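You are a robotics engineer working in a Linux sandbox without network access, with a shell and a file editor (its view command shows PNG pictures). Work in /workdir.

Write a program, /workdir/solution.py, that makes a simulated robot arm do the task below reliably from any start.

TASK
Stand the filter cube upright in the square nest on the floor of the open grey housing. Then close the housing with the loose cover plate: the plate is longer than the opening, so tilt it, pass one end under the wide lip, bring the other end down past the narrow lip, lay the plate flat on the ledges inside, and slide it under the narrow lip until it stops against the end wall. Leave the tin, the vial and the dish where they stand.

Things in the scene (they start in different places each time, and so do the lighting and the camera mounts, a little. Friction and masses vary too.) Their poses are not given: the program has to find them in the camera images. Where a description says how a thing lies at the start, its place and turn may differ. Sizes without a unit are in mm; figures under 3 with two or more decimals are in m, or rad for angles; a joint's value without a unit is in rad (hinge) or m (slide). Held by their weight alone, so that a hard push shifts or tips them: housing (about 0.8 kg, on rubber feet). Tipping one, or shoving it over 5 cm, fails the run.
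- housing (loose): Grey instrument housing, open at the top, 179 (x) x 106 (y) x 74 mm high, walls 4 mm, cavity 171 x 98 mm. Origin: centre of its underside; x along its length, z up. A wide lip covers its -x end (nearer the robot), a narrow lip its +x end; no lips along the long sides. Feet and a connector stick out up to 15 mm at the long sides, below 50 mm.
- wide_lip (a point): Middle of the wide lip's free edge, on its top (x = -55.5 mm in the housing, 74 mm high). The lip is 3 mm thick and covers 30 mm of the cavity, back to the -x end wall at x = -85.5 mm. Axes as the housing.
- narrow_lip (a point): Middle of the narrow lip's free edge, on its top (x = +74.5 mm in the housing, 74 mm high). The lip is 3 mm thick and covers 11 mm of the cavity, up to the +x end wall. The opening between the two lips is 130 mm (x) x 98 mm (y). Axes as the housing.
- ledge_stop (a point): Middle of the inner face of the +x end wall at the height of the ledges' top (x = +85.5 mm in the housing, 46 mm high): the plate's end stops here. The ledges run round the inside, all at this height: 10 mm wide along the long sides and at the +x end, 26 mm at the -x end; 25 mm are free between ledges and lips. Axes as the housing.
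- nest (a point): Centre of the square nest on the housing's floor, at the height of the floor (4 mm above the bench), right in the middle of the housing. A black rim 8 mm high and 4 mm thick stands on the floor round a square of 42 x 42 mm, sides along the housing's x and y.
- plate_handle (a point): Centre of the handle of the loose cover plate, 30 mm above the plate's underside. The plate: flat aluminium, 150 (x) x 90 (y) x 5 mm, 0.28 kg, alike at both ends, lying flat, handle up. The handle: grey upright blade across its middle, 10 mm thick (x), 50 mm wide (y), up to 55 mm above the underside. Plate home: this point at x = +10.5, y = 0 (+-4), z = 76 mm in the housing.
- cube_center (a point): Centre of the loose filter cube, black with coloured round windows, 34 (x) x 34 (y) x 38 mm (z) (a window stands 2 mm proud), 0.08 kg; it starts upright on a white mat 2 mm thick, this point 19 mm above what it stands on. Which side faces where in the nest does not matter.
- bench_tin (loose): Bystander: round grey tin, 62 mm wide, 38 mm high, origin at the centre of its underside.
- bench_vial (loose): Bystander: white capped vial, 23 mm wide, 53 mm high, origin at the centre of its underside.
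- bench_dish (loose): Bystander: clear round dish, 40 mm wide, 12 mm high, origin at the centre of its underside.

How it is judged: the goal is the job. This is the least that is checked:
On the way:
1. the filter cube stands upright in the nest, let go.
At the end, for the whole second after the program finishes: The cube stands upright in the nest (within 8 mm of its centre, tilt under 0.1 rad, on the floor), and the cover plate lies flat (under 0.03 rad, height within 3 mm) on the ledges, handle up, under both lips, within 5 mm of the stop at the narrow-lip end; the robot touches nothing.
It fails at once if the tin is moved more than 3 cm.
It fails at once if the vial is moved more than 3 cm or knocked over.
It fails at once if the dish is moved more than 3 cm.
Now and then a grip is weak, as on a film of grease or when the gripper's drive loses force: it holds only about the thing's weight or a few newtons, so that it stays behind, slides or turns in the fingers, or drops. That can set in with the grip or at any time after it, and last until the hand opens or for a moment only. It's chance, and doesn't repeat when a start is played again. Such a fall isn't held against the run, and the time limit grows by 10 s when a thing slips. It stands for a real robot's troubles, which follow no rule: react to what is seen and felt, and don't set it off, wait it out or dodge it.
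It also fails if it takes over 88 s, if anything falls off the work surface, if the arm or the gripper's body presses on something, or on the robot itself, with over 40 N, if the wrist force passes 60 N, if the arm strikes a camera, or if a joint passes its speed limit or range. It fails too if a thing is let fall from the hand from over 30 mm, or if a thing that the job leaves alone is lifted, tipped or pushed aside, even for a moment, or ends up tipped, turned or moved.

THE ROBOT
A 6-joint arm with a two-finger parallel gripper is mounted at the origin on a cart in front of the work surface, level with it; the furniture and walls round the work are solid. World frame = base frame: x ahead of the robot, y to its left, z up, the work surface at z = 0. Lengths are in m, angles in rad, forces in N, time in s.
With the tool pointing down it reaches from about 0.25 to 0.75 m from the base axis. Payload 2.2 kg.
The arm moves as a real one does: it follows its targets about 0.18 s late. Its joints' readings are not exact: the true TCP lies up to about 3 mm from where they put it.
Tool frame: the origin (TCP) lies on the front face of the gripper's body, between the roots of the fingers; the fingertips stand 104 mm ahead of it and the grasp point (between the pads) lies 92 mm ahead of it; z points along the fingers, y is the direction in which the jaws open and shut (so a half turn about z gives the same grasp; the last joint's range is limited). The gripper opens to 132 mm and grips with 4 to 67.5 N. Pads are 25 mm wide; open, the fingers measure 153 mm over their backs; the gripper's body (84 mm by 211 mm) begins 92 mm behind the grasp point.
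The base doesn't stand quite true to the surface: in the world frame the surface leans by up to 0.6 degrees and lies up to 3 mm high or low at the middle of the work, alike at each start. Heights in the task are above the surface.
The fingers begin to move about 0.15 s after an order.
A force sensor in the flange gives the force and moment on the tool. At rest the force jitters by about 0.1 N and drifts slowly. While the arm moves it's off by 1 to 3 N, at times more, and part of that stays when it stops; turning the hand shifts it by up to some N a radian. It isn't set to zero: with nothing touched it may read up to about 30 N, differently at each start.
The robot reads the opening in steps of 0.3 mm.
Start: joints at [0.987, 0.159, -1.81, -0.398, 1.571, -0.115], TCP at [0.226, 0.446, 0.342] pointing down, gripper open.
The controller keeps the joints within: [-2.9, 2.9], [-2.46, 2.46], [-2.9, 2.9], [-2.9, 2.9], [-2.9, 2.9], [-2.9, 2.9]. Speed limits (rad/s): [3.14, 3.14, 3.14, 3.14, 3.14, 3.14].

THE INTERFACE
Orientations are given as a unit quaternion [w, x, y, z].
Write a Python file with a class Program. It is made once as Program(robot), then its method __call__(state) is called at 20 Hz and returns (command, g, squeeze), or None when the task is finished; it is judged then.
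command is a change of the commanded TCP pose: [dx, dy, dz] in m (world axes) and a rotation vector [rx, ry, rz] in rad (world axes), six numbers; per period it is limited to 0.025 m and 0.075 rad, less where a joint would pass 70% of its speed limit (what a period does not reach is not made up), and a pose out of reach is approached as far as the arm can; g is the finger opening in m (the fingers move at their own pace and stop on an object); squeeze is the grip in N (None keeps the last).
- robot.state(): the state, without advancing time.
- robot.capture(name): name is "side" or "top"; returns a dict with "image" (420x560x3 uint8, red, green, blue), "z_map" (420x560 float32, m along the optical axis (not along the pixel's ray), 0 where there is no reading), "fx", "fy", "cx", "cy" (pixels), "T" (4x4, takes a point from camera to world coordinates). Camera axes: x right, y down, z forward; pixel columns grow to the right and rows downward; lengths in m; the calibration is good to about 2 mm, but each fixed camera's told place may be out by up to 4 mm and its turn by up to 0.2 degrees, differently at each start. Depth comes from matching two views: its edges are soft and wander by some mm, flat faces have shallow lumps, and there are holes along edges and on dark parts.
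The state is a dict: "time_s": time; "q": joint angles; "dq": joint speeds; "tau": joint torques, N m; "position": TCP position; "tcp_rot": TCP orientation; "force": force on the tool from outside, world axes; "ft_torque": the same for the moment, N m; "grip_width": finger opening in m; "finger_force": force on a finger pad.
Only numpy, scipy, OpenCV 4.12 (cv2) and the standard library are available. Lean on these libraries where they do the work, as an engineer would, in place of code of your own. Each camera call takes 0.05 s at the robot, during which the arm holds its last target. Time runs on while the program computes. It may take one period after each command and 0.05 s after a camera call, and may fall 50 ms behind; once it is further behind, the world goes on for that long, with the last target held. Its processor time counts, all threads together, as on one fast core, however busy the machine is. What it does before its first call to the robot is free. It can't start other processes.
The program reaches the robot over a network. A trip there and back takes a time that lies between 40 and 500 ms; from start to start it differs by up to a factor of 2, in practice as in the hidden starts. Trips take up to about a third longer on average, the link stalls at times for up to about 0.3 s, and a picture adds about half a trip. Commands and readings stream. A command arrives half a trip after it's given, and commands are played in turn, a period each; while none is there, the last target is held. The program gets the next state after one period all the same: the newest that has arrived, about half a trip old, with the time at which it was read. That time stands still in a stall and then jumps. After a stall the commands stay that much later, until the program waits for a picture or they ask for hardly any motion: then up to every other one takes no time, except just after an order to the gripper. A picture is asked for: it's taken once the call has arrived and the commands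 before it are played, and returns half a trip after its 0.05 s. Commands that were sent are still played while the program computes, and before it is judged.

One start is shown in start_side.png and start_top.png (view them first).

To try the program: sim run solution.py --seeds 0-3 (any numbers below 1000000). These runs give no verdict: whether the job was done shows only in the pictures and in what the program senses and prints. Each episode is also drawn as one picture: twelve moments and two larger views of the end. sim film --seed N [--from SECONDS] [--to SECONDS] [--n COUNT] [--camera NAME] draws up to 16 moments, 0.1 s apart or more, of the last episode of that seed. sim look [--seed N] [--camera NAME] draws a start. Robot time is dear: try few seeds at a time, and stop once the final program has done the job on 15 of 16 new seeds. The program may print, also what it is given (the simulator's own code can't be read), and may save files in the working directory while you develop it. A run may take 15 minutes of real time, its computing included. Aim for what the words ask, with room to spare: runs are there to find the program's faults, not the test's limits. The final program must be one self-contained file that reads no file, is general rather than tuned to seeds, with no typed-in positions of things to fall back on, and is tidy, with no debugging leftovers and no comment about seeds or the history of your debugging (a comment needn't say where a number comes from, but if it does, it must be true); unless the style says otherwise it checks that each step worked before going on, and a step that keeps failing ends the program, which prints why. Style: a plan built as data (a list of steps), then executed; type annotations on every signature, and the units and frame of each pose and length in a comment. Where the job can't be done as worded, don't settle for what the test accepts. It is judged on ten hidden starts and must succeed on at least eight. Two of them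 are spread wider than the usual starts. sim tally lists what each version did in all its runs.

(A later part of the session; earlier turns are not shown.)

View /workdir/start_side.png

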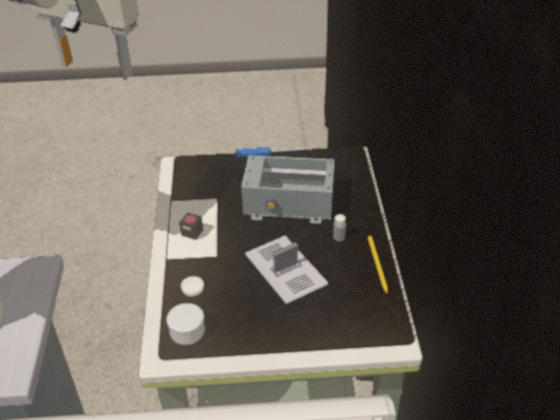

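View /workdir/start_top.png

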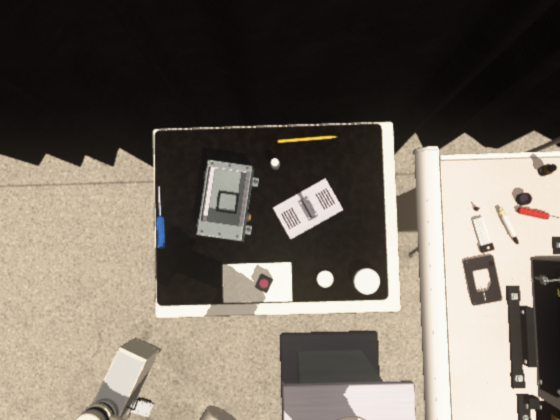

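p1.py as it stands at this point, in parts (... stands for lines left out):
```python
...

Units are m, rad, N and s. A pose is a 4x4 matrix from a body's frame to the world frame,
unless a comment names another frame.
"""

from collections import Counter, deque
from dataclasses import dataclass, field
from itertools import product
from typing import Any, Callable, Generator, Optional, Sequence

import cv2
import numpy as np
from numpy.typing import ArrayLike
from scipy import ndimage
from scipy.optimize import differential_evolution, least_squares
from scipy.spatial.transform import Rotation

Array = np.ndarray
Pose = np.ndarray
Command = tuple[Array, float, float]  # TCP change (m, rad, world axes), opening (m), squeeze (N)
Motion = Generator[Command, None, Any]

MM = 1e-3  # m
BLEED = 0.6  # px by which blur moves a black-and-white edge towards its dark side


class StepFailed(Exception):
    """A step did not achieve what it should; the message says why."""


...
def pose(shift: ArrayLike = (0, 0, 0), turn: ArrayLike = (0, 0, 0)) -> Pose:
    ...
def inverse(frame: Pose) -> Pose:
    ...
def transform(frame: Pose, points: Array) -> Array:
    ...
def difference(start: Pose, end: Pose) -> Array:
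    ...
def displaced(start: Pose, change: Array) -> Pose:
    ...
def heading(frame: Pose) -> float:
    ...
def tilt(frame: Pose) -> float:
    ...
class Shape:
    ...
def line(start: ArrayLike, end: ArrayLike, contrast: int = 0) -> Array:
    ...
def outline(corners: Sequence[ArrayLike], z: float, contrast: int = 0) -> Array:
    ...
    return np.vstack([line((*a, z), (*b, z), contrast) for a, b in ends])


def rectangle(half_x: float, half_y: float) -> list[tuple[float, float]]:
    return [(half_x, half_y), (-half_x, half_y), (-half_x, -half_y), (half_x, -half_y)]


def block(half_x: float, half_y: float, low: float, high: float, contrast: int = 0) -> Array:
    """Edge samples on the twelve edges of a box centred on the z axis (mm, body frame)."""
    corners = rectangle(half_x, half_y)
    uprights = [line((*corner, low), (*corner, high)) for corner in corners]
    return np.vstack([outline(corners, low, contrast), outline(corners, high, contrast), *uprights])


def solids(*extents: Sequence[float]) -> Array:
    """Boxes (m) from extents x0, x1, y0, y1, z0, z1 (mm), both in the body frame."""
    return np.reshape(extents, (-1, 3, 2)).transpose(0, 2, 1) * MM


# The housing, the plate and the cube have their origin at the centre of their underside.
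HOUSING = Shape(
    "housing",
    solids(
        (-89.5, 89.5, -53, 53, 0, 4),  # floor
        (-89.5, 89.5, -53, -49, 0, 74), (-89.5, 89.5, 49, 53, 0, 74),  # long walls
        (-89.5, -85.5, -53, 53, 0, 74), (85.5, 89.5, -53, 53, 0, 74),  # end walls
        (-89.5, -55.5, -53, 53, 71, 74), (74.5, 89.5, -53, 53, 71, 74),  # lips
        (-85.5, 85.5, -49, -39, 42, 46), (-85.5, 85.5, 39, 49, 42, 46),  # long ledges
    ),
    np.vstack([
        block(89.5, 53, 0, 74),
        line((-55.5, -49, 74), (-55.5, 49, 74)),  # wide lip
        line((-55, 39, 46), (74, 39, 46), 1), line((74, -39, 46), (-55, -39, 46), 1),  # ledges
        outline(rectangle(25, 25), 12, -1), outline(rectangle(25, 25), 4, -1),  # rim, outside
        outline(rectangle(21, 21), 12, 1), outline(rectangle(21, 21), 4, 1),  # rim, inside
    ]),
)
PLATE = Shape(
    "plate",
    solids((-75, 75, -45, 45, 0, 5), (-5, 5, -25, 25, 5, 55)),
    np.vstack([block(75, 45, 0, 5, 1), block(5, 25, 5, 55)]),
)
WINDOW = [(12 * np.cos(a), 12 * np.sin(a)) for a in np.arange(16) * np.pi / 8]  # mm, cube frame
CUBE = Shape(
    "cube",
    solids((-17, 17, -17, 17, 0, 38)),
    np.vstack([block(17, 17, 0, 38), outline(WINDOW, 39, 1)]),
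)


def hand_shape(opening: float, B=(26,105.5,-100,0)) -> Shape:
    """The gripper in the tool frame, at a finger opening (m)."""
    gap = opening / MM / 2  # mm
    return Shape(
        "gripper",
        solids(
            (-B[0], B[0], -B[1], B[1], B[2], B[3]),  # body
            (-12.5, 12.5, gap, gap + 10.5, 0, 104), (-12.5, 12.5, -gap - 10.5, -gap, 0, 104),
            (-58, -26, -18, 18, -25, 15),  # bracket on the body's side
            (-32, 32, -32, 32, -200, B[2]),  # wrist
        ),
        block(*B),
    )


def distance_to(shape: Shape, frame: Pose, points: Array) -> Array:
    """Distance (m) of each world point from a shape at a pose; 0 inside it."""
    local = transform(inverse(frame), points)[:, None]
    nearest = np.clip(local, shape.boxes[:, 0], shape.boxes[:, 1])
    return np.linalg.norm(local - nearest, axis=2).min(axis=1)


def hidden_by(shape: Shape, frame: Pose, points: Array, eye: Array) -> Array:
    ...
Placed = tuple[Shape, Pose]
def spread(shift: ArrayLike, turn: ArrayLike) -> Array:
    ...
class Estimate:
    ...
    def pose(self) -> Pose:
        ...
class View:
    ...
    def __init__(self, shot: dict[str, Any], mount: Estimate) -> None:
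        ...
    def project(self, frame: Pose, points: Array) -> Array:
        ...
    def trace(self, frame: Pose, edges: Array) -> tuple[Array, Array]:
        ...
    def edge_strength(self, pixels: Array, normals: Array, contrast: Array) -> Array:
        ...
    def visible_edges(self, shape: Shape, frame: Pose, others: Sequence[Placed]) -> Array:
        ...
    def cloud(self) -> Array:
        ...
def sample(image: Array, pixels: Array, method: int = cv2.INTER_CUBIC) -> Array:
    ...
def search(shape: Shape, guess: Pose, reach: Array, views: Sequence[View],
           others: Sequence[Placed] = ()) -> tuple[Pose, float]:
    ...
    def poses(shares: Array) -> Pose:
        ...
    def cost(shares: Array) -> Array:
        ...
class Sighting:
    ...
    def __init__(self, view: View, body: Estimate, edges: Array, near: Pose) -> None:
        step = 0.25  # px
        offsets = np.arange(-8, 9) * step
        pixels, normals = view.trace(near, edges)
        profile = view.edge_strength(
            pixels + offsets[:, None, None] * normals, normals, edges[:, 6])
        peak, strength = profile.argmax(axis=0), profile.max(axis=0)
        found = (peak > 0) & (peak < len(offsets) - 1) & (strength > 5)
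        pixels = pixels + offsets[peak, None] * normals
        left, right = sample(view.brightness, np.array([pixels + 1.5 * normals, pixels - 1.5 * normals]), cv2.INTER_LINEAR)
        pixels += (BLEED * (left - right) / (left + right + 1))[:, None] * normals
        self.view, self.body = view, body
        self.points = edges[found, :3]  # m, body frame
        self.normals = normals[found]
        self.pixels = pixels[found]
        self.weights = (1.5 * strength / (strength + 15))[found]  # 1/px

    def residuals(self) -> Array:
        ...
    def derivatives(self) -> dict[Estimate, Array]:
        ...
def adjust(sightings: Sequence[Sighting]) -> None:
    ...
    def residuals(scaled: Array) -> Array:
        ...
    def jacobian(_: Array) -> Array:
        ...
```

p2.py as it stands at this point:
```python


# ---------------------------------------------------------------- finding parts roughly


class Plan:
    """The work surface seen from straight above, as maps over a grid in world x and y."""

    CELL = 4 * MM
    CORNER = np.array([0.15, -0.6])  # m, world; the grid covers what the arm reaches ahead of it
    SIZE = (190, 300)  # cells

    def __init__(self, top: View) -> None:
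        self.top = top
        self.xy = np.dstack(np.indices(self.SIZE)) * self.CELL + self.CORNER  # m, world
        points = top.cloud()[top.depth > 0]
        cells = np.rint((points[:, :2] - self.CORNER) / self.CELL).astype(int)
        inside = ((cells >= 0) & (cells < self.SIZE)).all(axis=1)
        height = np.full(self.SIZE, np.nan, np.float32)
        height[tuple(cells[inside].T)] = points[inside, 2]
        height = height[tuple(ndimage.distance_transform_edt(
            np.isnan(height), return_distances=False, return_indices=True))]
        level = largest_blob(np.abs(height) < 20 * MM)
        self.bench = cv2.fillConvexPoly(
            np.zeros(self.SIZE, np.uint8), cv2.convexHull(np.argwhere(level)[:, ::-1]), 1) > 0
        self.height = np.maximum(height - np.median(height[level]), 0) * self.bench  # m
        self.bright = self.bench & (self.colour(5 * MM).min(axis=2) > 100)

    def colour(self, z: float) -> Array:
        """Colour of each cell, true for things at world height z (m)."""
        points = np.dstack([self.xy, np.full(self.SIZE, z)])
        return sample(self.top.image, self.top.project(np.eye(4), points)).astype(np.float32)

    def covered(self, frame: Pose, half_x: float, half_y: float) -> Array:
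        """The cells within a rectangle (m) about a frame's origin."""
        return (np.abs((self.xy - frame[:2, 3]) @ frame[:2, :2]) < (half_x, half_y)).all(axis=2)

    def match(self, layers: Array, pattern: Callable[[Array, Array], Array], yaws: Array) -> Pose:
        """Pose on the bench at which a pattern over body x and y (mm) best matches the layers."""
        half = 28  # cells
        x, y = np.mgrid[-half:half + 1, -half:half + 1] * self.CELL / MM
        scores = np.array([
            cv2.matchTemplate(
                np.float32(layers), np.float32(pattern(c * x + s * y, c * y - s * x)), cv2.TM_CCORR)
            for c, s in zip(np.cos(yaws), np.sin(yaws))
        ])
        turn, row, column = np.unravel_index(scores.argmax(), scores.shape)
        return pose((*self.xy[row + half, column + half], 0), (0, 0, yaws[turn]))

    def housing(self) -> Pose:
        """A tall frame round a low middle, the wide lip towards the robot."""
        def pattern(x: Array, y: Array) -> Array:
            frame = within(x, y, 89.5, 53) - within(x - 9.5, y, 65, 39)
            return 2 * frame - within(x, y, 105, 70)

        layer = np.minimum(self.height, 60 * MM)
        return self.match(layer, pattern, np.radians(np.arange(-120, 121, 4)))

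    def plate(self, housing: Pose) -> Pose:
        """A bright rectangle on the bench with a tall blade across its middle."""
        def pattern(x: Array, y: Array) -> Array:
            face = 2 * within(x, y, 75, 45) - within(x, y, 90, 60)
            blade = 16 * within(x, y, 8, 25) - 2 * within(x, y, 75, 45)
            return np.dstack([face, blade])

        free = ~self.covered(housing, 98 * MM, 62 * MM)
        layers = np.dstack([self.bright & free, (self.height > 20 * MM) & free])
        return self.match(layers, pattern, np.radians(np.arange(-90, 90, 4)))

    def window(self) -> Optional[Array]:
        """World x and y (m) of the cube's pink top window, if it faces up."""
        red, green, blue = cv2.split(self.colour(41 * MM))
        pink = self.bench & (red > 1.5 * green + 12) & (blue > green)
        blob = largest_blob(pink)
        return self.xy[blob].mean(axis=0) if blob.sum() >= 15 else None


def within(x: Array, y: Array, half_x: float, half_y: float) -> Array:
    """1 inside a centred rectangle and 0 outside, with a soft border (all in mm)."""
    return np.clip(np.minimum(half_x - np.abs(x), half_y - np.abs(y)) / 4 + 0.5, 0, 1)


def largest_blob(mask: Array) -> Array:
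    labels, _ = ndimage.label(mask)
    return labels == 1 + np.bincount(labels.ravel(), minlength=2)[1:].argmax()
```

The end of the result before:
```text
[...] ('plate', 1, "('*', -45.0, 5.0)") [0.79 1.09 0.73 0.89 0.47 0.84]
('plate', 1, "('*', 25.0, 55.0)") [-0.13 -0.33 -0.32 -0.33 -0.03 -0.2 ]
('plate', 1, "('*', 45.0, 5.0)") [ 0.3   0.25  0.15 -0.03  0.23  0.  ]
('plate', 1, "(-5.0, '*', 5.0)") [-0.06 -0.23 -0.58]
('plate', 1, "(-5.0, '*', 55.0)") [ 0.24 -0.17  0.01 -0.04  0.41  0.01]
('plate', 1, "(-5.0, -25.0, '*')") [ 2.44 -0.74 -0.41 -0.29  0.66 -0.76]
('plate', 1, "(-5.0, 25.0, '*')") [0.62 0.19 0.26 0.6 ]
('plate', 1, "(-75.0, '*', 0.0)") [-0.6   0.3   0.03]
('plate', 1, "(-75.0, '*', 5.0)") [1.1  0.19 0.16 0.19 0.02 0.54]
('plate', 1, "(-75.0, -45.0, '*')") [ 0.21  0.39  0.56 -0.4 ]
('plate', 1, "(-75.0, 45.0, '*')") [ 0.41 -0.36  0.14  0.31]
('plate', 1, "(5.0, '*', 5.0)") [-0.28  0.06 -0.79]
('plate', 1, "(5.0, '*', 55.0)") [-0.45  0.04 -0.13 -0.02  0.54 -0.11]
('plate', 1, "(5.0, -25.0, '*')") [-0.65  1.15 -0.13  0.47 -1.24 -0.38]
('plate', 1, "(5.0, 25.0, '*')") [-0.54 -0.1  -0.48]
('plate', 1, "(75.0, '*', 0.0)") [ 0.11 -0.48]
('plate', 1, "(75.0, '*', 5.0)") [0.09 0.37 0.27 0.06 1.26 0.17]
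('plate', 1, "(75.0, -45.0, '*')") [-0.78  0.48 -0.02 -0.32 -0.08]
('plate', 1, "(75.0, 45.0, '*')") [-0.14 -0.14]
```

```bash
cd /workdir; python3 - <<'E'
s=open('p1.py').read()
s=s.replace("BLEED = 0.6","BLEED = 0.5")
s=s.replace('''        left, right = sample(view.brightness, np.array([pixels + 1.5 * normals, pixels - 1.5 * normals]), cv2.INTER_LINEAR)
''','''        beside = np.array([pixels + 1.5 * normals, pixels - 1.5 * normals])
        left, right = sample(view.brightness, beside, cv2.INTER_LINEAR)
''')
a=s.index("def block(");b=s.index("def solids")
s=s[:a]+'''def cap(half_x: float, half_y: float, low: float, high: float, contrast: int = 0) -> Array:
    """Edge samples on the top and the uprights of a box centred on the z axis (mm, body frame)."""
    corners = rectangle(half_x, half_y)
    uprights = [line((*corner, low), (*corner, high)) for corner in corners]
    return np.vstack([outline(corners, high, contrast), *uprights])


def block(half_x: float, half_y: float, low: float, high: float, contrast: int = 0) -> Array:
    """Edge samples on all twelve edges of such a box (mm, body frame)."""
    bottom = outline(rectangle(half_x, half_y), low, contrast)
    return np.vstack([bottom, cap(half_x, half_y, low, high, contrast)])


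'''+s[b:]
s=s.replace("block(89.5, 53, 0, 74)","cap(89.5, 53, 4, 74)").replace("block(5, 25, 5, 55)","cap(5, 25, 15, 55)")
s=s.replace('''        outline(rectangle(25, 25), 12, -1), outline(rectangle(25, 25), 4, -1),  # rim, outside
        outline(rectangle(21, 21), 12, 1), outline(rectangle(21, 21), 4, 1),  # rim, inside
''','''        outline(rectangle(26, 26), 9, -1), outline(rectangle(20, 20), 9, 1),  # nest rim, as blurred
''').replace("12 * np.cos(a), 12 * np.sin(a)","13 * np.cos(a), 13 * np.sin(a)")
a=s.index("def hand_shape");b=s.index("def distance_to")
s=s[:a]+'''def hand_shape(opening: float) -> Shape:
    """The gripper in the tool frame at a finger opening (m); its casing is as seen in pictures."""
    gap = opening / MM / 2  # mm
    return Shape(
        "gripper",
        solids(
            (-25.2, 25.2, -105.3, 105.3, -117, -19.5),  # casing
            (-58, -25, -18, 18, -35, 5),  # bracket on its side
            (-32, 32, -32, 32, -200, -117),  # wrist
            (-12.5, 12.5, gap, gap + 10.5, 0, 104), (-12.5, 12.5, -gap - 10.5, -gap, 0, 104),
        ),
        block(25.2, 105.3, -117, -19.5),
    )


'''+s[b:]
s=s.replace("from itertools import product\n","")
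open('p1.py','w').write(s)
E
cat > p2.py <<'E'


# ---------------------------------------------------------------- finding parts roughly


def within(x: Array, y: Array, half_x: float, half_y: float) -> Array:
    """1 inside a centred rectangle and 0 outside, with a soft border (mm, body frame)."""
    return np.clip(np.minimum(half_x - np.abs(x), half_y - np.abs(y)) / 4 + 0.5, 0, 1)


def largest_blob(mask: Array) -> Array:
    labels, _ = ndimage.label(mask)
    return labels == 1 + np.bincount(labels.ravel(), minlength=2)[1:].argmax()


class BenchMap:
    """The work surface seen from straight above, on a grid in world x and y."""

    CELL = 4 * MM
    CORNER = np.array([0.15, -0.6])  # m, world: the grid spans the arm's reach ahead of its base
    SIZE = (200, 320)  # cells

    def __init__(self, top: View) -> None:
        self.top = top
        self.xy = np.dstack(np.indices(self.SIZE)) * self.CELL + self.CORNER  # m, world
        points = top.cloud()[top.depth > 0]
        cells = np.rint((points[:, :2] - self.CORNER) / self.CELL).astype(int)
        inside = ((cells >= 0) & (cells < self.SIZE)).all(axis=1)
        z = np.full(self.SIZE, np.nan)  # m, world
        z[tuple(cells[inside].T)] = points[inside, 2]
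        z = z[tuple(ndimage.distance_transform_edt(np.isnan(z), return_indices=True)[1])]
        level = largest_blob(np.abs(z) < 20 * MM)
        hull = cv2.convexHull(np.argwhere(level)[:, ::-1])
        self.bench = cv2.fillConvexPoly(np.zeros(self.SIZE, np.uint8), hull, 1) > 0
        self.height = np.maximum(z - np.median(z[level]), 0) * self.bench  # m above the bench

    def colour(self, z: Array) -> Array:
        """Colour of each cell, true for things at the given heights (m, world)."""
        pixels = self.top.project(np.eye(4), np.dstack([self.xy, z]))
        return sample(self.top.image, pixels).astype(np.float32)

    def covered(self, frame: Pose, half_x: float, half_y: float) -> Array:
        """The cells within a rectangle (m) about a frame's origin."""
        return (np.abs((self.xy - frame[:2, 3]) @ frame[:2, :2]) < (half_x, half_y)).all(axis=2)

    def match(self, layers: Array, pattern: Callable[[Array, Array], Array], yaws: Array) -> Pose:
        """Pose at z = 0 at which a pattern over body x and y (mm) best matches the layers."""
        half = 30  # cells
        x, y = np.mgrid[-half:half + 1, -half:half + 1] * self.CELL / MM
        scores = np.array([
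            cv2.matchTemplate(
                np.float32(layers), np.float32(pattern(c * x + s * y, c * y - s * x)), cv2.TM_CCORR)
            for c, s in zip(np.cos(yaws), np.sin(yaws))
        ])
        turn, row, column = np.unravel_index(scores.argmax(), scores.shape)
        return pose((*self.xy[row + half, column + half], 0), (0, 0, yaws[turn]))

    def housing(self) -> Pose:
        """Pose of a tall frame round a low middle, its wide lip towards the robot."""
        def pattern(x: Array, y: Array) -> Array:
            frame = within(x, y, 89.5, 53) - within(x - 9.5, y, 65, 39)
            return 2 * frame - within(x, y, 100, 64)

        layer = np.minimum(self.height, 60 * MM)
        return self.match(layer, pattern, np.radians(np.arange(-88, 89, 4)))

    def cube(self) -> Pose:
        """Pose of the cube, short of its turn, from its pink top window."""
        red, green, blue = cv2.split(self.colour(ndimage.median_filter(self.height, 3)))
        window = largest_blob(self.bench & (red > 1.5 * green + 12) & (blue > 0.9 * green))
        if window.sum() < 15:
            raise StepFailed("the cube's top window is not in view")
        z = max(np.median(self.height[window]) - 38 * MM, 0)
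        return pose((*self.xy[window].mean(axis=0), z))

    def plate(self, plane: Array, allowed: Array) -> Pose:
        """Pose of a bright rectangle with a tall blade on the plane z = plane . (x, y, 1) (m)."""
        def pattern(x: Array, y: Array) -> Array:
            face = 2 * within(x, y, 75, 45) - within(x, y, 90, 60)
            blade = 16 * within(x, y, 8, 25) - 2 * within(x, y, 75, 45)
            return np.dstack([face, blade])

        z = self.xy @ plane[:2] + plane[2]
        face = (self.colour(z).min(axis=2) > 90) & (np.abs(self.height - z) < 10 * MM)
        layers = np.dstack([face, self.height - z > 20 * MM]) & (self.bench & allowed)[..., None]
        flat = self.match(layers, pattern, np.radians(np.arange(-90, 90, 5)))
        lean = Rotation.align_vectors([-plane[0], -plane[1], 1], [0, 0, 1])[0].as_rotvec()
        return displaced(flat, np.r_[0, 0, flat[:2, 3] @ plane[:2] + plane[2] - 5 * MM, lean])

    def raised_plane(self, before: "BenchMap") -> Optional[Array]:
        """Plane (see `plate`) of the largest face that stands higher than in an earlier map."""
        risen = self.height - ndimage.maximum_filter(before.height, 3) > 10 * MM
        face = largest_blob(ndimage.binary_erosion(risen))
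        if face.sum() < 60:
            return None
        basis, z = np.c_[self.xy[face], np.ones(face.sum())], self.height[face]
        start = np.linalg.lstsq(basis, z)[0]
        return least_squares(lambda plane: basis @ plane - z, start, loss="cauchy", f_scale=2 * MM).x

    def plate_support(self, frame: Pose, housing: Pose) -> float:
        """Share of the plate's face, at a pose, that is bright and at the right height."""
        grid = np.mgrid[-64:65:8, -32:33:8, 5:6].reshape(3, -1).T * MM  # m, plate frame
        points = transform(frame, grid[np.abs(grid[:, 0]) > 15 * MM])
        points = points[~hidden_by(HOUSING, housing, points, self.top.mount.pose[:3, 3])]
        if len(points) < 30:
            return 0.0
        height = ndimage.map_coordinates(
            self.height, (points[:, :2] - self.CORNER).T / self.CELL, order=1)
        pixels = self.top.project(np.eye(4), points[None])
        bright = sample(self.top.brightness, pixels)[0] > 80
        return float(np.mean(bright & (np.abs(height - points[:, 2]) < 10 * MM)))


# ---------------------------------------------------------------- the scene


class Scene:
    """What the cameras know: the poses of the parts and the error of the arm's readings."""

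    RESTING = spread((8, 8, 3), (0.0015, 0.0015, 0.1))  # uncertainty of a part lying level
    LEANING = spread(5, 0.1)  # and of one that may lean

    def __init__(self, robot: Any) -> None:
        self.robot = robot
        self.mounts: dict[str, Estimate] = {}
        self.views: list[View] = []  # the newest top and side picture
        self.maps: list[BenchMap] = []  # one for each survey
        self.first_sightings: list[Sighting] = []
        self.part_sightings: dict[Shape, list[Sighting]] = {}
        self.hand_sightings: deque[list[Sighting]] = deque(maxlen=3)

    def __getitem__(self, part: Shape) -> Pose:
        """Where a part was last seen at rest."""
        return self.part_sightings[part][0].body.pose

    def shoot(self) -> None:
        self.views = []
        for name in ("top", "side"):
            shot = self.robot.capture(name)
            mount = self.mounts.setdefault(name, Estimate(np.array(shot["T"]), spread(3, 0.002)))
            self.views.append(View(shot, mount))

    def sight(self, shape: Shape, body: Estimate, slack: float,
              others: Sequence[Placed]) -> list[Sighting]:
        """Measure a body in the newest pictures, which may each show it `slack` mm off."""
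        sightings = []
        for view in self.views:
            near, quality = search(shape, body.pose, spread(slack, 0), [view], others)
            edges = view.visible_edges(shape, near, others)
            if quality > 0.2 and len(edges):
                sightings.append(Sighting(view, body, edges, near))
        if not sightings:
            raise StepFailed(f"the {shape.name} cannot be made out in the pictures")
        return sightings

    def readjust(self) -> None:
        groups = [self.first_sightings, *self.part_sightings.values(), *self.hand_sightings]
        adjust(list(dict.fromkeys(sighting for group in groups for sighting in group)))

    def register(self, part: Shape, frame: Pose, sigma: Array) -> None:
        others = [] if part is HOUSING else [(HOUSING, self[HOUSING])]
        slack = 1.5 if self.first_sightings else 14  # mm; the cameras disagree until adjusted
        self.part_sightings[part] = self.sight(part, Estimate(frame, sigma), slack, others)

    def survey(self, expected_plate: Optional[Pose], with_cube: bool) -> None:
        """Find the parts, with the arm out of the way."""
        self.shoot()
        self.maps.append(BenchMap(self.views[0]))
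        views = self.views if self.first_sightings else self.views[:1]
        self.find_housing(views)
        self.find_plate(views, expected_plate)
        if with_cube:
            self.find_cube(views)
        if not self.first_sightings:
            self.first_sightings = sum(self.part_sightings.values(), [])
        self.readjust()

    def find_housing(self, views: Sequence[View]) -> None:
        guesses = [self.maps[-1].housing()] + ([self[HOUSING]] if self.first_sightings else [])
        fits = [search(HOUSING, guess, spread((12, 12, 0), (0, 0, 0.1)), views) for guess in guesses]
        frame, quality = max(fits, key=lambda fit: fit[1])
        if quality < 0.35:
            raise StepFailed("the housing is not in view")
        self.register(HOUSING, frame, self.RESTING)

    def find_cube(self, views: Sequence[View]) -> None:
        guess, housing = self.maps[-1].cube(), self[HOUSING]
        if distance_to(HOUSING, housing, guess[None, :3, 3])[0] < 25 * MM and self.first_sightings:
            reach, sigma = spread((14, 14, 6), (0.4, 0.4, 0.8)), self.LEANING
            guess[:3, :3] = housing[:3, :3]
        else:
            reach, sigma = spread((5, 5, 0), (0, 0, 0.8)), self.RESTING
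            guess[2, 3] = housing[2, 3] + 2 * MM
        self.register(CUBE, search(CUBE, guess, reach, views, [(HOUSING, housing)])[0], sigma)

    def plate_guesses(self, expected: Optional[Pose]) -> Iterator[tuple[Pose, Array, Array]]:
        """Where the plate may be: pose, reach of the search and uncertainty, likeliest first."""
        bench = self.maps[-1]
        if expected is not None:
            yield expected, spread((10, 4, 0), (0, 0, 0.05)), self.RESTING
        clear = ~bench.covered(self[HOUSING], 98 * MM, 62 * MM)
        plane = bench.raised_plane(self.maps[0])
        if plane is not None:
            yield bench.plate(plane, bench.bench), spread((14, 10, 4), (0.08, 0.08, 0.15)), self.LEANING
        on_bench = bench.plate(np.array([0, 0, 5 * MM]), clear)
        yield on_bench, spread((12, 12, 0), (0, 0, 0.12)), self.RESTING

    def find_plate(self, views: Sequence[View], expected: Optional[Pose]) -> None:
        housing = self[HOUSING]
        for guess, reach, sigma in self.plate_guesses(expected):
            frame, quality = search(PLATE, guess, reach, views, [(HOUSING, housing)])
            if quality > 0.4 and self.maps[-1].plate_support(frame, housing) > 0.8:
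                self.register(PLATE, frame, sigma)
                return
        raise StepFailed("the plate is not in view with its handle up")

    def sight_hand(self, reading: Pose, opening: float) -> Array:
        """Error of the arm's reading: its difference (m, rad, world) from the TCP as seen."""
        self.shoot()
        hand = Estimate(reading, spread(0.8, 0.0015))
        slack = 5 if self.hand_sightings else 14  # mm
        self.hand_sightings.append(self.sight(hand_shape(opening), hand, slack, []))
        self.readjust()
        return difference(hand.pose, reading)


# ---------------------------------------------------------------- the arm

PERIOD = 0.05  # s
FINGERTIP = 104 * MM  # along tool z
FIRM, LIGHT = 22.0, 6.0  # N of squeeze; a light grip yields before a contact can grow hard


@dataclass(frozen=True)
class Pace:
    speed: float  # m/s at the peak
    yaw_rate: float  # rad/s at the peak; tilting takes twice as long
    force_limit: float  # N of change in the wrist force that stops the move


TRAVEL = Pace(0.42, 1.3, 18)
CARRY = Pace(0.25, 1.1, 15)
APPROACH = Pace(0.10, 0.6, 8)
FINE = Pace(0.035, 0.5, 6)


class Arm:
    """Guarded motions of the TCP. Poses are in the world frame as the cameras see it."""

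    def __init__(self, state: dict[str, Any]) -> None:
        self.states = deque([state], maxlen=5)
        self.target = self.reading  # the commanded pose, in terms of the arm's readings
        self.error = np.zeros(6)  # m, rad, world: from the TCP as seen to the TCP as read
        self.opening = float(state["grip_width"])  # m, commanded
        self.squeeze = FIRM
        self.held_width: Optional[float] = None  # m between the pads while something is held

    @property
    def reading(self) -> Pose:
        state = self.states[-1]
        turn = Rotation.from_quat(state["tcp_rot"], scalar_first=True)
        return pose(state["position"], turn.as_rotvec())

    @property
    def tcp(self) -> Pose:
        return displaced(self.reading, -self.error)

    @property
    def goal(self) -> Pose:
        """The pose to which the TCP was last sent."""
        return displaced(self.target, -self.error)

    @property
    def width(self) -> float:
        return float(self.states[-1]["grip_width"])

    @property
    def holding(self) -> bool:
        return self.held_width is not None and self.width > self.held_width - 4 * MM

    def force(self, count: int) -> Array:
        """Mean of the newest wrist force readings (N, world axes)."""
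        return np.mean([state["force"] for state in self.states][-count:], axis=0)

    def command(self, target: Pose) -> Command:
        change, self.target = difference(self.target, target), target
        return change, self.opening, self.squeeze

    def wait(self, seconds: float) -> Motion:
        for _ in range(round(seconds / PERIOD)):
            yield self.command(self.target)

    def wait_until_still(self, key: str, tolerance: float) -> Motion:
        """Wait out the delay of the last command, then until a reading has stopped changing."""
        start = self.states[-1]["time_s"]
        for _ in range(round(3 / PERIOD)):
            yield self.command(self.target)
            first, last = self.states[0], self.states[-1]
            fresh = last["time_s"] > start + 0.55 and last["time_s"] > first["time_s"] + 0.14
            if fresh and np.ptp([state[key] for state in self.states], axis=0).max() < tolerance:
                return

    def check_grip(self) -> None:
        if self.held_width is not None and not self.holding:
            raise StepFailed("the part slipped out of the fingers")

    def back_off(self) -> Motion:
        """Take back the commands that ran ahead of the pose at which a contact was felt."""
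        start, change = self.target, difference(self.target, self.reading)
        count = 1 + int(np.max(np.abs(change) / spread(15, 0.04)))
        for share in np.arange(1, count + 1) / count:
            yield self.command(displaced(start, share * change))

    def glide(self, goal: Pose, pace: Pace) -> Motion:
        """Send the TCP to a pose along a line, without waiting for it to arrive."""
        start = self.target
        change = difference(start, displaced(goal, self.error))
        rates = [pace.speed, pace.speed, min(pace.speed, 0.25), *np.array([0.5, 0.5, 1]) * pace.yaw_rate]
        count = max(5, int(np.ceil(1.5 * np.linalg.norm(change / rates) / PERIOD)))
        rest = self.force(3)
        for time in np.arange(1, count + 1) / count:
            yield self.command(displaced(start, time * time * (3 - 2 * time) * change))
            yield from self.guard(rest, pace)

    def guard(self, rest: Array, pace: Pace) -> Motion:
        self.check_grip()
        if np.linalg.norm(self.force(2) - rest) > pace.force_limit:
            yield from self.back_off()
            raise StepFailed("the hand met something on its way")

    def move(self, goal: Pose, pace: Pace, tolerance: float = 4 * MM) -> Motion:
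        """Bring the TCP to rest at a pose, making up for what the controller left out."""
        for _ in range(3):
            rest = self.force(3)
            yield from self.glide(goal, pace)
            miss = yield from self.settle()
            yield from self.guard(rest, pace)
            if miss < tolerance / 2:
                return
        if miss > tolerance:
            raise StepFailed("the arm cannot reach the pose")

    def settle(self) -> Motion:
        """Wait for the arm to stop; returns how far (m) the hand is from its target."""
        yield from self.wait_until_still("position", 0.3 * MM)
        offset = difference(self.target, self.reading)
        miss = max(np.linalg.norm(offset[:3]), 2 * FINGERTIP * np.linalg.norm(offset[3:]))
        if miss > 2 * MM:
            self.target = self.reading
        return miss

    def feel(self, travel: Array, speed: float, threshold: float) -> Motion:
        """Creep by up to `travel` (m, world); returns whether a force (N) came up against it."""
        start, rest, length = self.target, self.force(4), np.linalg.norm(travel)
        for distance in np.arange(0, length + 0.6 * speed, speed * PERIOD):
            yield self.command(pose(travel * min(distance / length, 1)) @ start)
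            self.check_grip()
            if (rest - self.force(2)) @ travel / length > threshold:
                yield from self.back_off()
                return True
        return False

    def set_fingers(self, opening: float) -> Motion:
        """Move the fingers to an opening (m), or until they stop on something."""
        self.opening, self.held_width = opening, None
        yield from self.wait_until_still("grip_width", 0.4 * MM)
        self.squeeze = FIRM


# ---------------------------------------------------------------- the job


@dataclass(frozen=True)
class Grip:
    """How a part is gripped and carried."""

    turns: int  # how many equal turns about the part's z leave it as good as unchanged
    width: float  # m between the pads, along the part's x
    opening: float  # m, to get round it
    carry_height: float  # m of its underside above the bench: clears the housing if it slides


GRIPS = {CUBE: Grip(4, 34 * MM, 56 * MM, 100 * MM), PLATE: Grip(2, 10 * MM, 36 * MM, 115 * MM)}
TIP_HEIGHT = 15 * MM  # of the fingertips above the underside of a gripped part
HOVER = pose((0, 0, -85 * MM))  # TCP before and after a grasp, in the tool frame of the grasp
EASY_TURN = 0.9  # rad from the TCP's bearing to tool x; a quarter turn is free to either side

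LEDGE = 46 * MM  # z, housing frame
WIDE_LIP, NARROW_LIP = -55.5 * MM, 74.5 * MM  # x of the lips' free edges, housing frame
SLOPE = 0.235  # rad: keeps the plate above the narrow lip while its low end is under the wide one


def plate_at(x: float, z: float, slope: float) -> Pose:
    """Plate in the housing frame: lower edge of its -x end at x, z (m), rising by `slope` (rad)."""
    return pose((x, 0, z), (0, -slope, 0)) @ pose((75 * MM, 0, 0))


# Poses of the parts in the housing frame (m).
CUBE_IN_OPENING = pose((0, 0, 55 * MM))
CUBE_HOME = pose((0, 0, 4 * MM))
PLATE_OVER_OPENING = plate_at(-47 * MM, 97 * MM, SLOPE)
PLATE_DIPPED = plate_at(-47 * MM, 53 * MM, SLOPE)
PLATE_TUCKED = plate_at(-80 * MM, 53 * MM, SLOPE)
PLATE_HALF_DOWN = plate_at(-80 * MM, 52 * MM, SLOPE / 2)
PLATE_LAID = plate_at(-80 * MM, LEDGE, 0)
PLATE_HOME = plate_at(-64.5 * MM, LEDGE, 0)


def raised(frame: Pose, height: float) -> Pose:
    """A pose shifted up (m) in its parent frame."""
    return pose((0, 0, height)) @ frame


def equivalents(part: Shape, frame: Pose) -> list[Pose]:
    turns = GRIPS[part].turns
    return [frame @ pose(turn=(0, 0, 2 * np.pi * i / turns)) for i in range(turns)]


def wrist_strain(tcp: Pose) -> float:
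    """How far (rad) a TCP pose turns the last joint from where it has room both ways."""
    turn = heading(tcp) - np.arctan2(tcp[1, 3], tcp[0, 3]) - EASY_TURN
    return float(np.arccos(np.cos(turn)))


def grasp_of(frame: Pose) -> Pose:
    """TCP pose with the jaws along a part's x axis and the fingers pointing down around it."""
    jaws = frame[:3, 0]
    across = np.cross(jaws, (0, 0, -1))
    across /= np.linalg.norm(across)
    pads = frame @ pose((0, 0, TIP_HEIGHT + 12 * MM))
    pads[:3, :3] = np.c_[across, jaws, np.cross(across, jaws)]
    return pads @ pose((0, 0, 12 * MM - FINGERTIP))


class Job:
    """The actions and tests of which PLAN is made. An action raises StepFailed if it fails."""

    def __init__(self, robot: Any) -> None:
        self.arm = Arm(robot.state())
        self.scene = Scene(robot)
        self.lookout = self.arm.tcp  # the starting pose, clear of both cameras' view
        self.part = CUBE  # the part being handled
        self.in_hand = np.eye(4)  # its pose in the tool frame
        self.cube_nested = False
        self.laid_plate: Optional[Pose] = None  # housing frame, once it lies on the ledges
        self.expected_plate: Optional[Pose] = None

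    # Tests

    def always(self) -> bool:
        return True

    def cube_loose(self) -> bool:
        return not self.cube_nested

    def plate_loose(self) -> bool:
        return self.laid_plate is None

    def in_housing(self, frame: Pose) -> Pose:
        """A world pose in the housing frame."""
        return inverse(self.scene[HOUSING]) @ frame

    def offset(self, part: Shape, home: Pose) -> Array:
        """How far (m, rad, housing axes) a part was seen from a pose in the housing frame."""
        seen = max(equivalents(part, self.in_housing(self.scene[part])), key=lambda f: f[0, 0])
        return difference(home, seen)

    # Looking

    def survey(self) -> Motion:
        """Clear the cameras' view, find the parts and note how far the job has got."""
        if np.linalg.norm(difference(self.arm.goal, self.lookout)[:3]) > 20 * MM:
            yield from self.arm.glide(self.lookout, TRAVEL)
        self.scene.survey(self.expected_plate, with_cube=not self.cube_nested)
        self.expected_plate = self.scene[PLATE]
        if not self.cube_nested:
            allowed = spread((6, 6, 3), (0.15, 0.15, 0.35))
            self.cube_nested = bool((np.abs(self.offset(CUBE, CUBE_HOME)) < allowed).all())
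        offset = self.offset(PLATE, PLATE_HOME)
        laid = (np.abs(offset) < spread((26, 7, 4), (0.06, 0.06, 0.1))).all()
        self.laid_plate = pose((*offset[:2], 0)) @ PLATE_HOME if laid else None

    def sight_hand(self) -> None:
        self.arm.error = self.scene.sight_hand(self.arm.reading, self.arm.width)

    def inspect_grip(self) -> None:
        """Look at the hand and what it holds, and allow for a slide or turn between the pads."""
        self.sight_hand()
        tcp, views = self.arm.tcp, self.scene.views
        others = [(hand_shape(self.arm.width), tcp), (HOUSING, self.scene[HOUSING])]
        expected = tcp @ self.in_hand
        _, unmoved = search(self.part, expected, spread(1, 0), views, others)
        overlap = self.part.boxes[:, 1, 2].max() - TIP_HEIGHT  # m of the part between the pads
        play = (6, 0.3) if self.part is PLATE else (1, 0)  # mm across the pads, rad about the jaws
        reach = spread((1.5, play[0], overlap / MM / 2 + 2), (play[1], 0, 0))
        seen, moved = search(self.part, expected @ pose((0, 0, -overlap / 2)), reach, views, others)
        if moved > 1.15 * unmoved:
            print(f"the {self.part.name} has shifted in the fingers; allowing for it")
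            self.in_hand = inverse(tcp) @ seen
        if max(moved, unmoved) < 0.25:
            raise StepFailed(f"the {self.part.name} is not seen in the fingers")

    # Handling

    def holding_at(self, place: Pose) -> Pose:
        """TCP pose that holds the part at a pose in the housing frame."""
        frames = equivalents(self.part, self.scene[HOUSING] @ place)
        if self.part is CUBE:  # jaws along the housing, where the fingers have room
            frames = frames[::2]
        return min((frame @ inverse(self.in_hand) for frame in frames), key=wrist_strain)

    def finger_room(self, frame: Pose) -> float:
        """Gap (m) between the open fingers round a part at a pose and their surroundings."""
        bench, housing = self.scene.maps[-1], self.scene[HOUSING]
        gap = GRIPS[self.part].opening / MM / 2 + 10.5  # mm
        backs = np.mgrid[-12:13:12, -gap:gap:2j, 2:105:3].reshape(3, -1).T * MM  # m, tool frame
        backs = transform(grasp_of(frame), backs)
        things = (bench.height > 10 * MM) & ~bench.covered(frame, 32 * MM, 36 * MM)
        things &= ~bench.covered(housing, 100 * MM, 64 * MM)
        gaps = cdist(backs, np.c_[bench.xy[things], bench.height[things]])
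        return float(gaps.min(initial=distance_to(HOUSING, housing, backs).min()))

    def grasp(self, part: Shape) -> Motion:
        self.part, grip = part, GRIPS[part]
        frames = equivalents(part, self.scene[part])
        easy = sorted(range(grip.turns), key=lambda i: wrist_strain(grasp_of(frames[i])))
        choice = max(easy[:grip.turns // 2], key=lambda i: min(self.finger_room(frames[i]), 8 * MM))
        if self.finger_room(frames[choice]) < MM:
            raise StepFailed(f"there is no room for the fingers beside the {part.name}")
        self.arm.opening = grip.opening
        yield from self.arm.move(grasp_of(frames[choice]) @ HOVER, TRAVEL, 40 * MM)
        self.sight_hand()
        frame = equivalents(part, self.scene[part])[choice]
        yield from self.arm.move(grasp_of(frame), APPROACH)
        yield from self.arm.set_fingers(0)
        if abs(self.arm.width - grip.width) > 3.5 * MM:
            raise StepFailed(f"the fingers closed to {self.arm.width / MM:.0f} mm")
        self.arm.held_width = grip.width
        # The jaws centre the part and square it to the pads; the rest of its pose stays.
        seen = inverse(self.arm.tcp) @ frame
        squaring = Rotation.align_vectors([0, 1, 0], seen[:3, 0])[0].as_rotvec()
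        self.in_hand = displaced(seen, np.r_[0, -seen[1, 3], 0, squaring])
        if part is PLATE:
            self.expected_plate = None

    def draw_out(self) -> Motion:
        """Draw a plate that leans in the housing out from under a lip, so it can be lifted."""
        plate = self.in_housing(self.arm.tcp @ self.in_hand)
        uphill = plate[:3, 0] * np.copysign(1, plate[2, 0])  # housing axes
        x, y, z = plate[:3, 3] - 75 * MM * uphill  # m, housing frame: the low end
        under = max(WIDE_LIP - x, x - NARROW_LIP) + 8 * MM
        if abs(x) < 90 * MM and abs(y) < 20 * MM and z < 70 * MM and under > 0:
            shift = self.scene[HOUSING][:3, :3] @ uphill * under
            yield from self.arm.glide(raised(self.arm.goal, 3 * MM), FINE)
            yield from self.arm.move(pose(shift) @ self.arm.goal, FINE)

    def at_carry_height(self, tcp: Pose) -> Pose:
        """A TCP pose raised until the held part clears everything on the bench."""
        return raised(tcp, max(GRIPS[self.part].carry_height - (tcp @ self.in_hand)[2, 3], 0))

    def lift(self) -> Motion:
        if self.part is PLATE:
            yield from self.draw_out()
        yield from self.arm.move(self.at_carry_height(self.arm.goal), CARRY, 40 * MM)

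    def carry(self, place: Pose) -> Motion:
        """Carry the held part to a pose in the housing frame and look at it there."""
        goal = self.holding_at(place)
        above = self.at_carry_height(goal)
        yield from self.arm.move(above, CARRY)
        if above[2, 3] > goal[2, 3] + 5 * MM:
            yield from self.arm.move(goal, APPROACH)
        self.inspect_grip()
        yield from self.arm.glide(self.holding_at(place), APPROACH)

    def guide(self, place: Pose, pace: Pace) -> Motion:
        """Move the held part to a pose in the housing frame; it must touch nothing."""
        yield from self.arm.move(self.holding_at(place), pace)

    def seat(self, place: Pose) -> Motion:
        """Lower the held part on to a pose in the housing frame until it bears, and let go."""
        above = self.holding_at(raised(place, 4 * MM))
        yield from self.arm.move(above, FINE)
        self.arm.squeeze = LIGHT
        yield from self.arm.feel(np.array([0, 0, -7 * MM]), 6 * MM, 2.5)
        self.in_hand = inverse(self.arm.goal) @ raised(above @ self.in_hand, -4 * MM)
        width = self.arm.width
        yield from self.arm.set_fingers(width + 8 * MM)
        if self.arm.width < width + 4 * MM:
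            raise StepFailed("the fingers did not open")
        if self.part is PLATE:
            self.laid_plate = place

    def withdraw(self) -> Motion:
        yield from self.arm.glide(self.arm.goal @ HOVER, CARRY)

    def push_plate_home(self) -> Motion:
        """Push the handle with one open finger until the plate is felt to meet the end wall."""
        gap, run_up = 4 * MM, 3.5 * MM  # beside the handle; crept before the expected stop
        self.part = PLATE
        if np.linalg.norm(difference(self.arm.goal, self.lookout)[:3]) < 20 * MM:
            gap = 10 * MM
            self.in_hand = inverse(grasp_of(np.eye(4)))
            self.arm.opening = GRIPS[PLATE].width + 2 * gap
            yield from self.arm.move(self.holding_at(self.laid_plate) @ HOVER, TRAVEL)
            self.sight_hand()
            yield from self.guide(self.laid_plate, APPROACH)
        along = self.scene[HOUSING][:3, 0]
        yield from self.guide(pose((gap - run_up, self.laid_plate[1, 3], 0)) @ PLATE_HOME, FINE)
        stopped = yield from self.arm.feel((run_up + 5 * MM) * along, 2.5 * MM, 3.5)
        self.expected_plate = self.scene[HOUSING] @ PLATE_HOME
        yield from self.arm.glide(pose(-gap * along) @ self.arm.goal, CARRY)
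        yield from self.arm.set_fingers(GRIPS[PLATE].opening)
        if not stopped:
            raise StepFailed("the plate did not meet the end wall")

    def check_cube(self) -> Motion:
        yield from self.survey()
        if not self.cube_nested:
            raise StepFailed("the cube is not upright in the nest")

    def check_plate(self) -> Motion:
        yield from self.survey()
        if self.plate_loose() or self.offset(PLATE, PLATE_HOME)[0] < -3 * MM:
            raise StepFailed("the plate is not flat on the ledges and against the stop")

    def recover(self) -> Motion:
        """After a failed step: set down whatever is held and take the open hand clear."""
        arm = self.arm
        yield from arm.settle()
        if arm.holding:
            x, y, _ = self.in_housing(arm.tcp @ self.in_hand)[:3, 3]  # m, housing frame
            if abs(x) > 40 * MM or abs(y) > 15 * MM:
                origin = min((frame @ inverse(self.in_hand)
                              for frame in equivalents(self.part, self.scene[self.part])),
                             key=wrist_strain)
                yield from arm.glide(self.at_carry_height(arm.goal), CARRY)
                yield from arm.move(self.at_carry_height(origin), CARRY, 40 * MM)
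                yield from arm.move(raised(origin, 40 * MM), APPROACH)
            arm.squeeze = LIGHT
            depth = (arm.tcp @ self.in_hand)[2, 3] - self.scene[HOUSING][2, 3]
            yield from arm.feel(np.array([0, 0, -max(depth, MM)]), 12 * MM, 2.5)
        if np.linalg.norm(difference(arm.goal, self.lookout)[:3]) > 20 * MM:
            yield from arm.set_fingers(GRIPS[self.part].opening)
            yield from self.withdraw()


@dataclass(frozen=True)
class Step:
    name: str
    needed: Callable[[Job], bool]  # the step is skipped unless this holds
    action: Callable[..., Motion]
    arguments: tuple = ()


PLAN = [
    Step("find the parts", Job.always, Job.survey),
    Step("grasp the cube", Job.cube_loose, Job.grasp, (CUBE,)),
    Step("lift the cube", Job.cube_loose, Job.lift),
    Step("carry the cube", Job.cube_loose, Job.carry, (CUBE_IN_OPENING,)),
    Step("lower the cube", Job.cube_loose, Job.guide, (raised(CUBE_HOME, 12 * MM), APPROACH)),
    Step("stand the cube in the nest", Job.cube_loose, Job.seat, (CUBE_HOME,)),
    Step("leave the cube", Job.cube_loose, Job.withdraw),
    Step("check the cube", Job.cube_loose, Job.check_cube),
    Step("grasp the plate", Job.plate_loose, Job.grasp, (PLATE,)),
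    Step("lift the plate", Job.plate_loose, Job.lift),
    Step("carry and tilt the plate", Job.plate_loose, Job.carry, (PLATE_OVER_OPENING,)),
    Step("dip its low end", Job.plate_loose, Job.guide, (PLATE_DIPPED, APPROACH)),
    Step("pass under the wide lip", Job.plate_loose, Job.guide, (PLATE_TUCKED, FINE)),
    Step("pass the narrow lip", Job.plate_loose, Job.guide, (PLATE_HALF_DOWN, FINE)),
    Step("lay the plate on the ledges", Job.plate_loose, Job.seat, (PLATE_LAID,)),
    Step("slide the plate to the stop", Job.always, Job.push_plate_home),
    Step("leave the plate", Job.always, Job.withdraw),
    Step("check the plate", Job.always, Job.check_plate),
]
TRIES = 3  # failures of one step that end the program


class Program:
    """Executes PLAN. After a failure it recovers and starts over, skipping what is done."""

    def __init__(self, robot: Any) -> None:
        self.job = Job(robot)
        self.commands = self.execute(PLAN)

    def __call__(self, state: dict[str, Any]) -> Optional[Command]:
        self.job.arm.states.append(state)
        return next(self.commands, None)

    def execute(self, plan: Sequence[Step]) -> Motion:
        recovery = Step("recover", Job.always, Job.recover)
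        failures: Counter[str] = Counter()
        pending = deque(plan)
        while pending:
            step = pending.popleft()
            try:
                if step.needed(self.job):
                    yield from step.action(self.job, *step.arguments)
            except StepFailed as reason:
                failures[step.name] += 1
                print(f"'{step.name}' failed: {reason}")
                if failures[step.name] == TRIES:
                    print(f"giving up: '{step.name}' failed {TRIES} times")
                    return
                pending = deque([recovery, *plan])
        print("done: the cube is in the nest and the plate is against its stop")
E
cat p1.py p2.py | sed 's/Generator, Optional/Generator, Iterator, Optional/; s/^from scipy.spatial.transform/from scipy.spatial.distance import cdist\n&/' > solution.py
cat > devtail.py <<'E'

# ======== dev instrumentation
import pickle,os
np.set_printoptions(precision=1,suppress=True,linewidth=220)
LOG=[];SHOTS=[];CUR=['']
_search=search
def search(shape,guess,reach,views,others=()):
    f,q=_search(shape,guess,reach,views,others)
    if len(others)==2 or VERB: print('     search',shape.name,len(views),round(q,2),(difference(np.eye(4),inverse(guess)@f))*1e3)
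    return f,q
_feel=Arm.feel
def feel(s,t,v,th):
    p=s.tcp;r=yield from _feel(s,t,v,th);print('     feel',r,difference(p,s.tcp)[:3]*1e3,'part',J[0].in_housing(s.tcp@J[0].in_hand)[:3,3]*1e3);return r
Arm.feel=feel
def wrap(st):
    def act(job,*a):
        CUR[0]=st.name;n=len(LOG)
        try: yield from st.action(job,*a)
        finally:
            F=np.array([l['force'] for l in LOG[max(n-1,0):]]);d=F-F[0];x=''
            if st.name.startswith(('find','check')) and len(job.scene.part_sightings)==3: x=f"H{difference(np.eye(4),job.scene[HOUSING])*1e3} C{job.offset(CUBE,CUBE_HOME)*1e3} P{job.offset(PLATE,PLATE_HOME)*1e3}"
            if st.name.startswith(('grasp','carry')): x=f"err{job.arm.error*1e3} w{job.arm.width*1e3:.1f} ff{job.arm.states[-1]['finger_force']:.1f}"
            if x or VERB or np.abs(d).max()>3.5: print(f"{job.arm.states[-1]['time_s']:.1f} {st.name} F{d[np.linalg.norm(d,axis=1).argmax()]} {x}")
    return Step(st.name,st.needed,act,st.arguments)
PLAN[:]=[wrap(s) for s in PLAN]
class Rob:
    def __init__(s,r): s.r=r;s.state=r.state
    def capture(s,n):
        c=s.r.capture(n);SHOTS.append(dict(c,step=CUR[0],st=LOG[-1]));return c
_P=Program;J=[]
class Program(_P):
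    def __init__(s,r): super().__init__(Rob(r));J[:]=[s.job];LOG.clear();SHOTS.clear();s.k=0;s.f=None
    def __call__(s,st):
        LOG.append(dict(st,step=CUR[0],target=s.job.arm.target))
        c=super().__call__(st)
        key=int(SHOTS[0]['T'][0,3]*1e6)
        if c is not None and FAULTS:
            name,at,dur,extra=FAULTS[key%len(FAULTS)] if isinstance(FAULTS,list) else FAULTS[key]
            if CUR[0]==name or s.k>=at: s.k+=1
            if s.k==at: s.w=st['grip_width']+extra*1e-3;print('FAULT',name,at,st['time_s'])
            if at<=s.k<at+dur: c=(c[0],s.w,c[2])
        if c is None: pickle.dump((LOG,SHOTS),open(f'data/r{key}.pk','wb'));print('key',key)
        return c
E
cat > dev.sh <<'E'
(cat solution.py; echo "VERB=${2:-0}; FAULTS=${3:-None}"; cat devtail.py) > dev.py; sim run dev.py --seeds $1
E
time bash dev.sh 0 1
```

```text
seed 0: ran (53.73 s, 0.88 s of it while the program computed)
  peaks (forces smoothed over 0.04 s; joint_speed as a share of its limit): {'wrist_N': 16.69, 'joint_speed': 0.38}
  printed:
         search housing 1 0.75 [ -5.1   0.2   0.    0.    0.  -37. ]
         search housing 1 0.75 [0. 0. 0. 0. 0. 0.]
         search housing 1 0.63 [-2.6 -6.5  4.5  0.   0.   0. ]
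         search plate 1 0.85 [ -4.    0.1   0.    0.    0.  -13.1]
         search plate 1 0.85 [-2.3 -0.2 12.5  0.   0.   0. ]
         search plate 1 0.7 [-7.2 -1.2  1.9  0.   0.   0. ]
         search cube 1 0.77 [  0.6  -0.5   0.    0.    0.  102.6]
         search cube 1 0.77 [-0.4  0.3 -8.9  0.   0.   0. ]
         search cube 1 0.68 [-4.9 -1.1 -2.4  0.   0.   0. ]
    0.0 find the parts F[0. 0. 0.] H[ 545.2   24.9    0.2   -0.9    0.4 -241.1] C[-160.   139.3   -3.2    0.9   -0.5  331. ] P[ 16.2 283.3 -46.6   1.3  -0.6 926.8]
         search gripper 1 0.69 [ 2.8  1.2 -8.7  0.   0.  -0. ]
         search gripper 1 0.49 [ 5.  -3.6  2.6  0.   0.  -0. ]
    7.0 grasp the cube F[ 5.1 -5.9 -0.5] err[-0.3  0.  -0.2 -0.2 -1.3 -2.3] w33.9 ff22.0
    8.8 lift the cube F[-0.4  0.7 -3.9] 
         search gripper 1 0.58 [-0.4  0.7 -3.5 -0.  -0.   0. ]
         search gripper 1 0.54 [-4.4  0.3 -3.6 -0.  -0.   0. ]
         search cube 2 0.48 [ 0.7 -1.  -0.3 -0.  -0.   0. ]
         search cube 2 0.48 [ 0.4  0.8  9.6 -0.  -0.   0. ]
    14.1 carry the cube F[-6.4  3.9 -0.2] err[ 0.3  0.1 -0.2 -0.3  0.2 -1.5] w33.9 ff22.0
    15.3 lower the cube F[-0.5 -0.6 -1.5] 
         feel True [ 0.4 -0.1 -5.4] part [0.8 0.3 3.5]
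    18.5 stand the cube in the nest F[-3.6 -0.  10.9] 
    19.1 leave the cube F[ 0.3 -0.7 -2.2] 
         search housing 2 0.66 [ -4.1   0.9   0.    0.    0.  -36.6]
         search housing 2 0.66 [-0.1  0.   0.   0.   0.   2.6]
         search housing 1 0.72 [-0.4  0.1  1.   0.   0.  -0. ]
         search housing 1 0.59 [ 0.4 -1.3  1.5  0.   0.  -0. ]
         search plate 2 0.77 [-1.9  0.7  0.   0.  -0.  -1.1]
         search plate 1 0.85 [ 0.1  0.4  0.3  0.  -0.   0. ]
         search plate 1 0.7 [-0.7 -1.2  0.6  0.  -0.   0. ]
         search cube 2 0.56 [  1.6  -1.1  -5.2 -67.7 -56.2 -38.8]
         search cube 1 0.59 [-0.4  0.3 -1.   0.  -0.  -0. ]
         search cube 1 0.51 [-0.  -0.3 -1.1  0.  -0.  -0. ]
    21.1 check the cube F[2.7 1.3 1.5] H[ 542.4   25.8   -0.8   -1.5    0.4 -242.1] C[   2.    -3.9   -2.5 -111.6  -57.5  -47.8] P[ 17.  283.  -46.2   2.3  -0.9 925.7]
         search gripper 1 0.64 [-2.8 -0.2 -3.6 -0.  -0.  -0. ]
         search gripper 1 0.46 [-0.9  1.7  0.9 -0.  -0.  -0. ]
    29.2 grasp the plate F[-8.2 -3.7  4.6] err[-1.1  1.2 -0.2 -1.5 -0.1 -1.5] w9.9 ff22.0
    31.2 lift the plate F[ 1.9  1.2 -9.9] 
         search gripper 1 0.61 [-0.1  0.4  0.6  0.   0.  -0. ]
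         search gripper 1 0.48 [-4.   0.6 -1.8  0.   0.  -0. ]
         search plate 2 0.55 [ 0.3  0.9 -0.9  0.  -0.  -0. ]
         search plate 2 0.57 [ 0.2  2.2 18.9 36.8 -0.   0. ]
    35.3 carry and tilt the plate F[ 4.8  4.9 -0.4] err[ 0.   0.2  0.2  1.2  0.5 -1. ] w9.9 ff22.0
    36.6 dip its low end F[-0.1 -1.4  1.4] 
    38.6 pass under the wide lip F[ 0.8 -1.3 -0.9] 
    41.1 pass the narrow lip F[-2.   0.8 -0.4] 
         feel True [ 1.3 -0.1 -2.5] part [-3.9  0.2 45.9]
    44.6 lay the plate on the ledges F[-2.8  0.1 13.2] 
         feel True [ 3.1 -0.7 -0. ] part [13.5 -0.1 44.4]
    48.8 slide the plate to the stop F[-11.2   3.   12.3] 
    49.3 leave the plate F[-0.9  0.5 -1.5] 
         search housing 2 0.13 [-8. -9.  0.  0.  0. 25.]
         search housing 2 0.5 [ 0.3  0.2 -0.   0.  -0.  -0.5]
         search housing 1 0.49 [ 0.2 -0.2  0.8  0.  -0.  -0. ]
         search housing 1 0.51 [-0.  -0.3  0.7  0.  -0.  -0. ]
         search plate 2 0.59 [ 1.1 -1.6  0.  -0.   0.   0.4]
         search plate 1 0.68 [ 0.7  0.   0.9 -0.   0.  -0. ]
         search plate 1 0.54 [-1.3  1.5  1.1 -0.   0.  -0. ]
    51.4 check the plate F[ 1.3 -1.5  3.4] H[ 542.2   26.5    0.2   -1.9    0.9 -241.5] C[   1.9   -4.    -3.3 -113.1  -61.5  -50.4] P[ 0.7 -1.4  2.   0.2 -0.2 -5.9]
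    done: the cube is in the nest and the plate is against its stop
    key 499497
seed 0 drawn, picture: /workdir/pics/film_8_0.png
1 run

real	0m30.197s
user	0m0.029s
sys	0m0.004s
```

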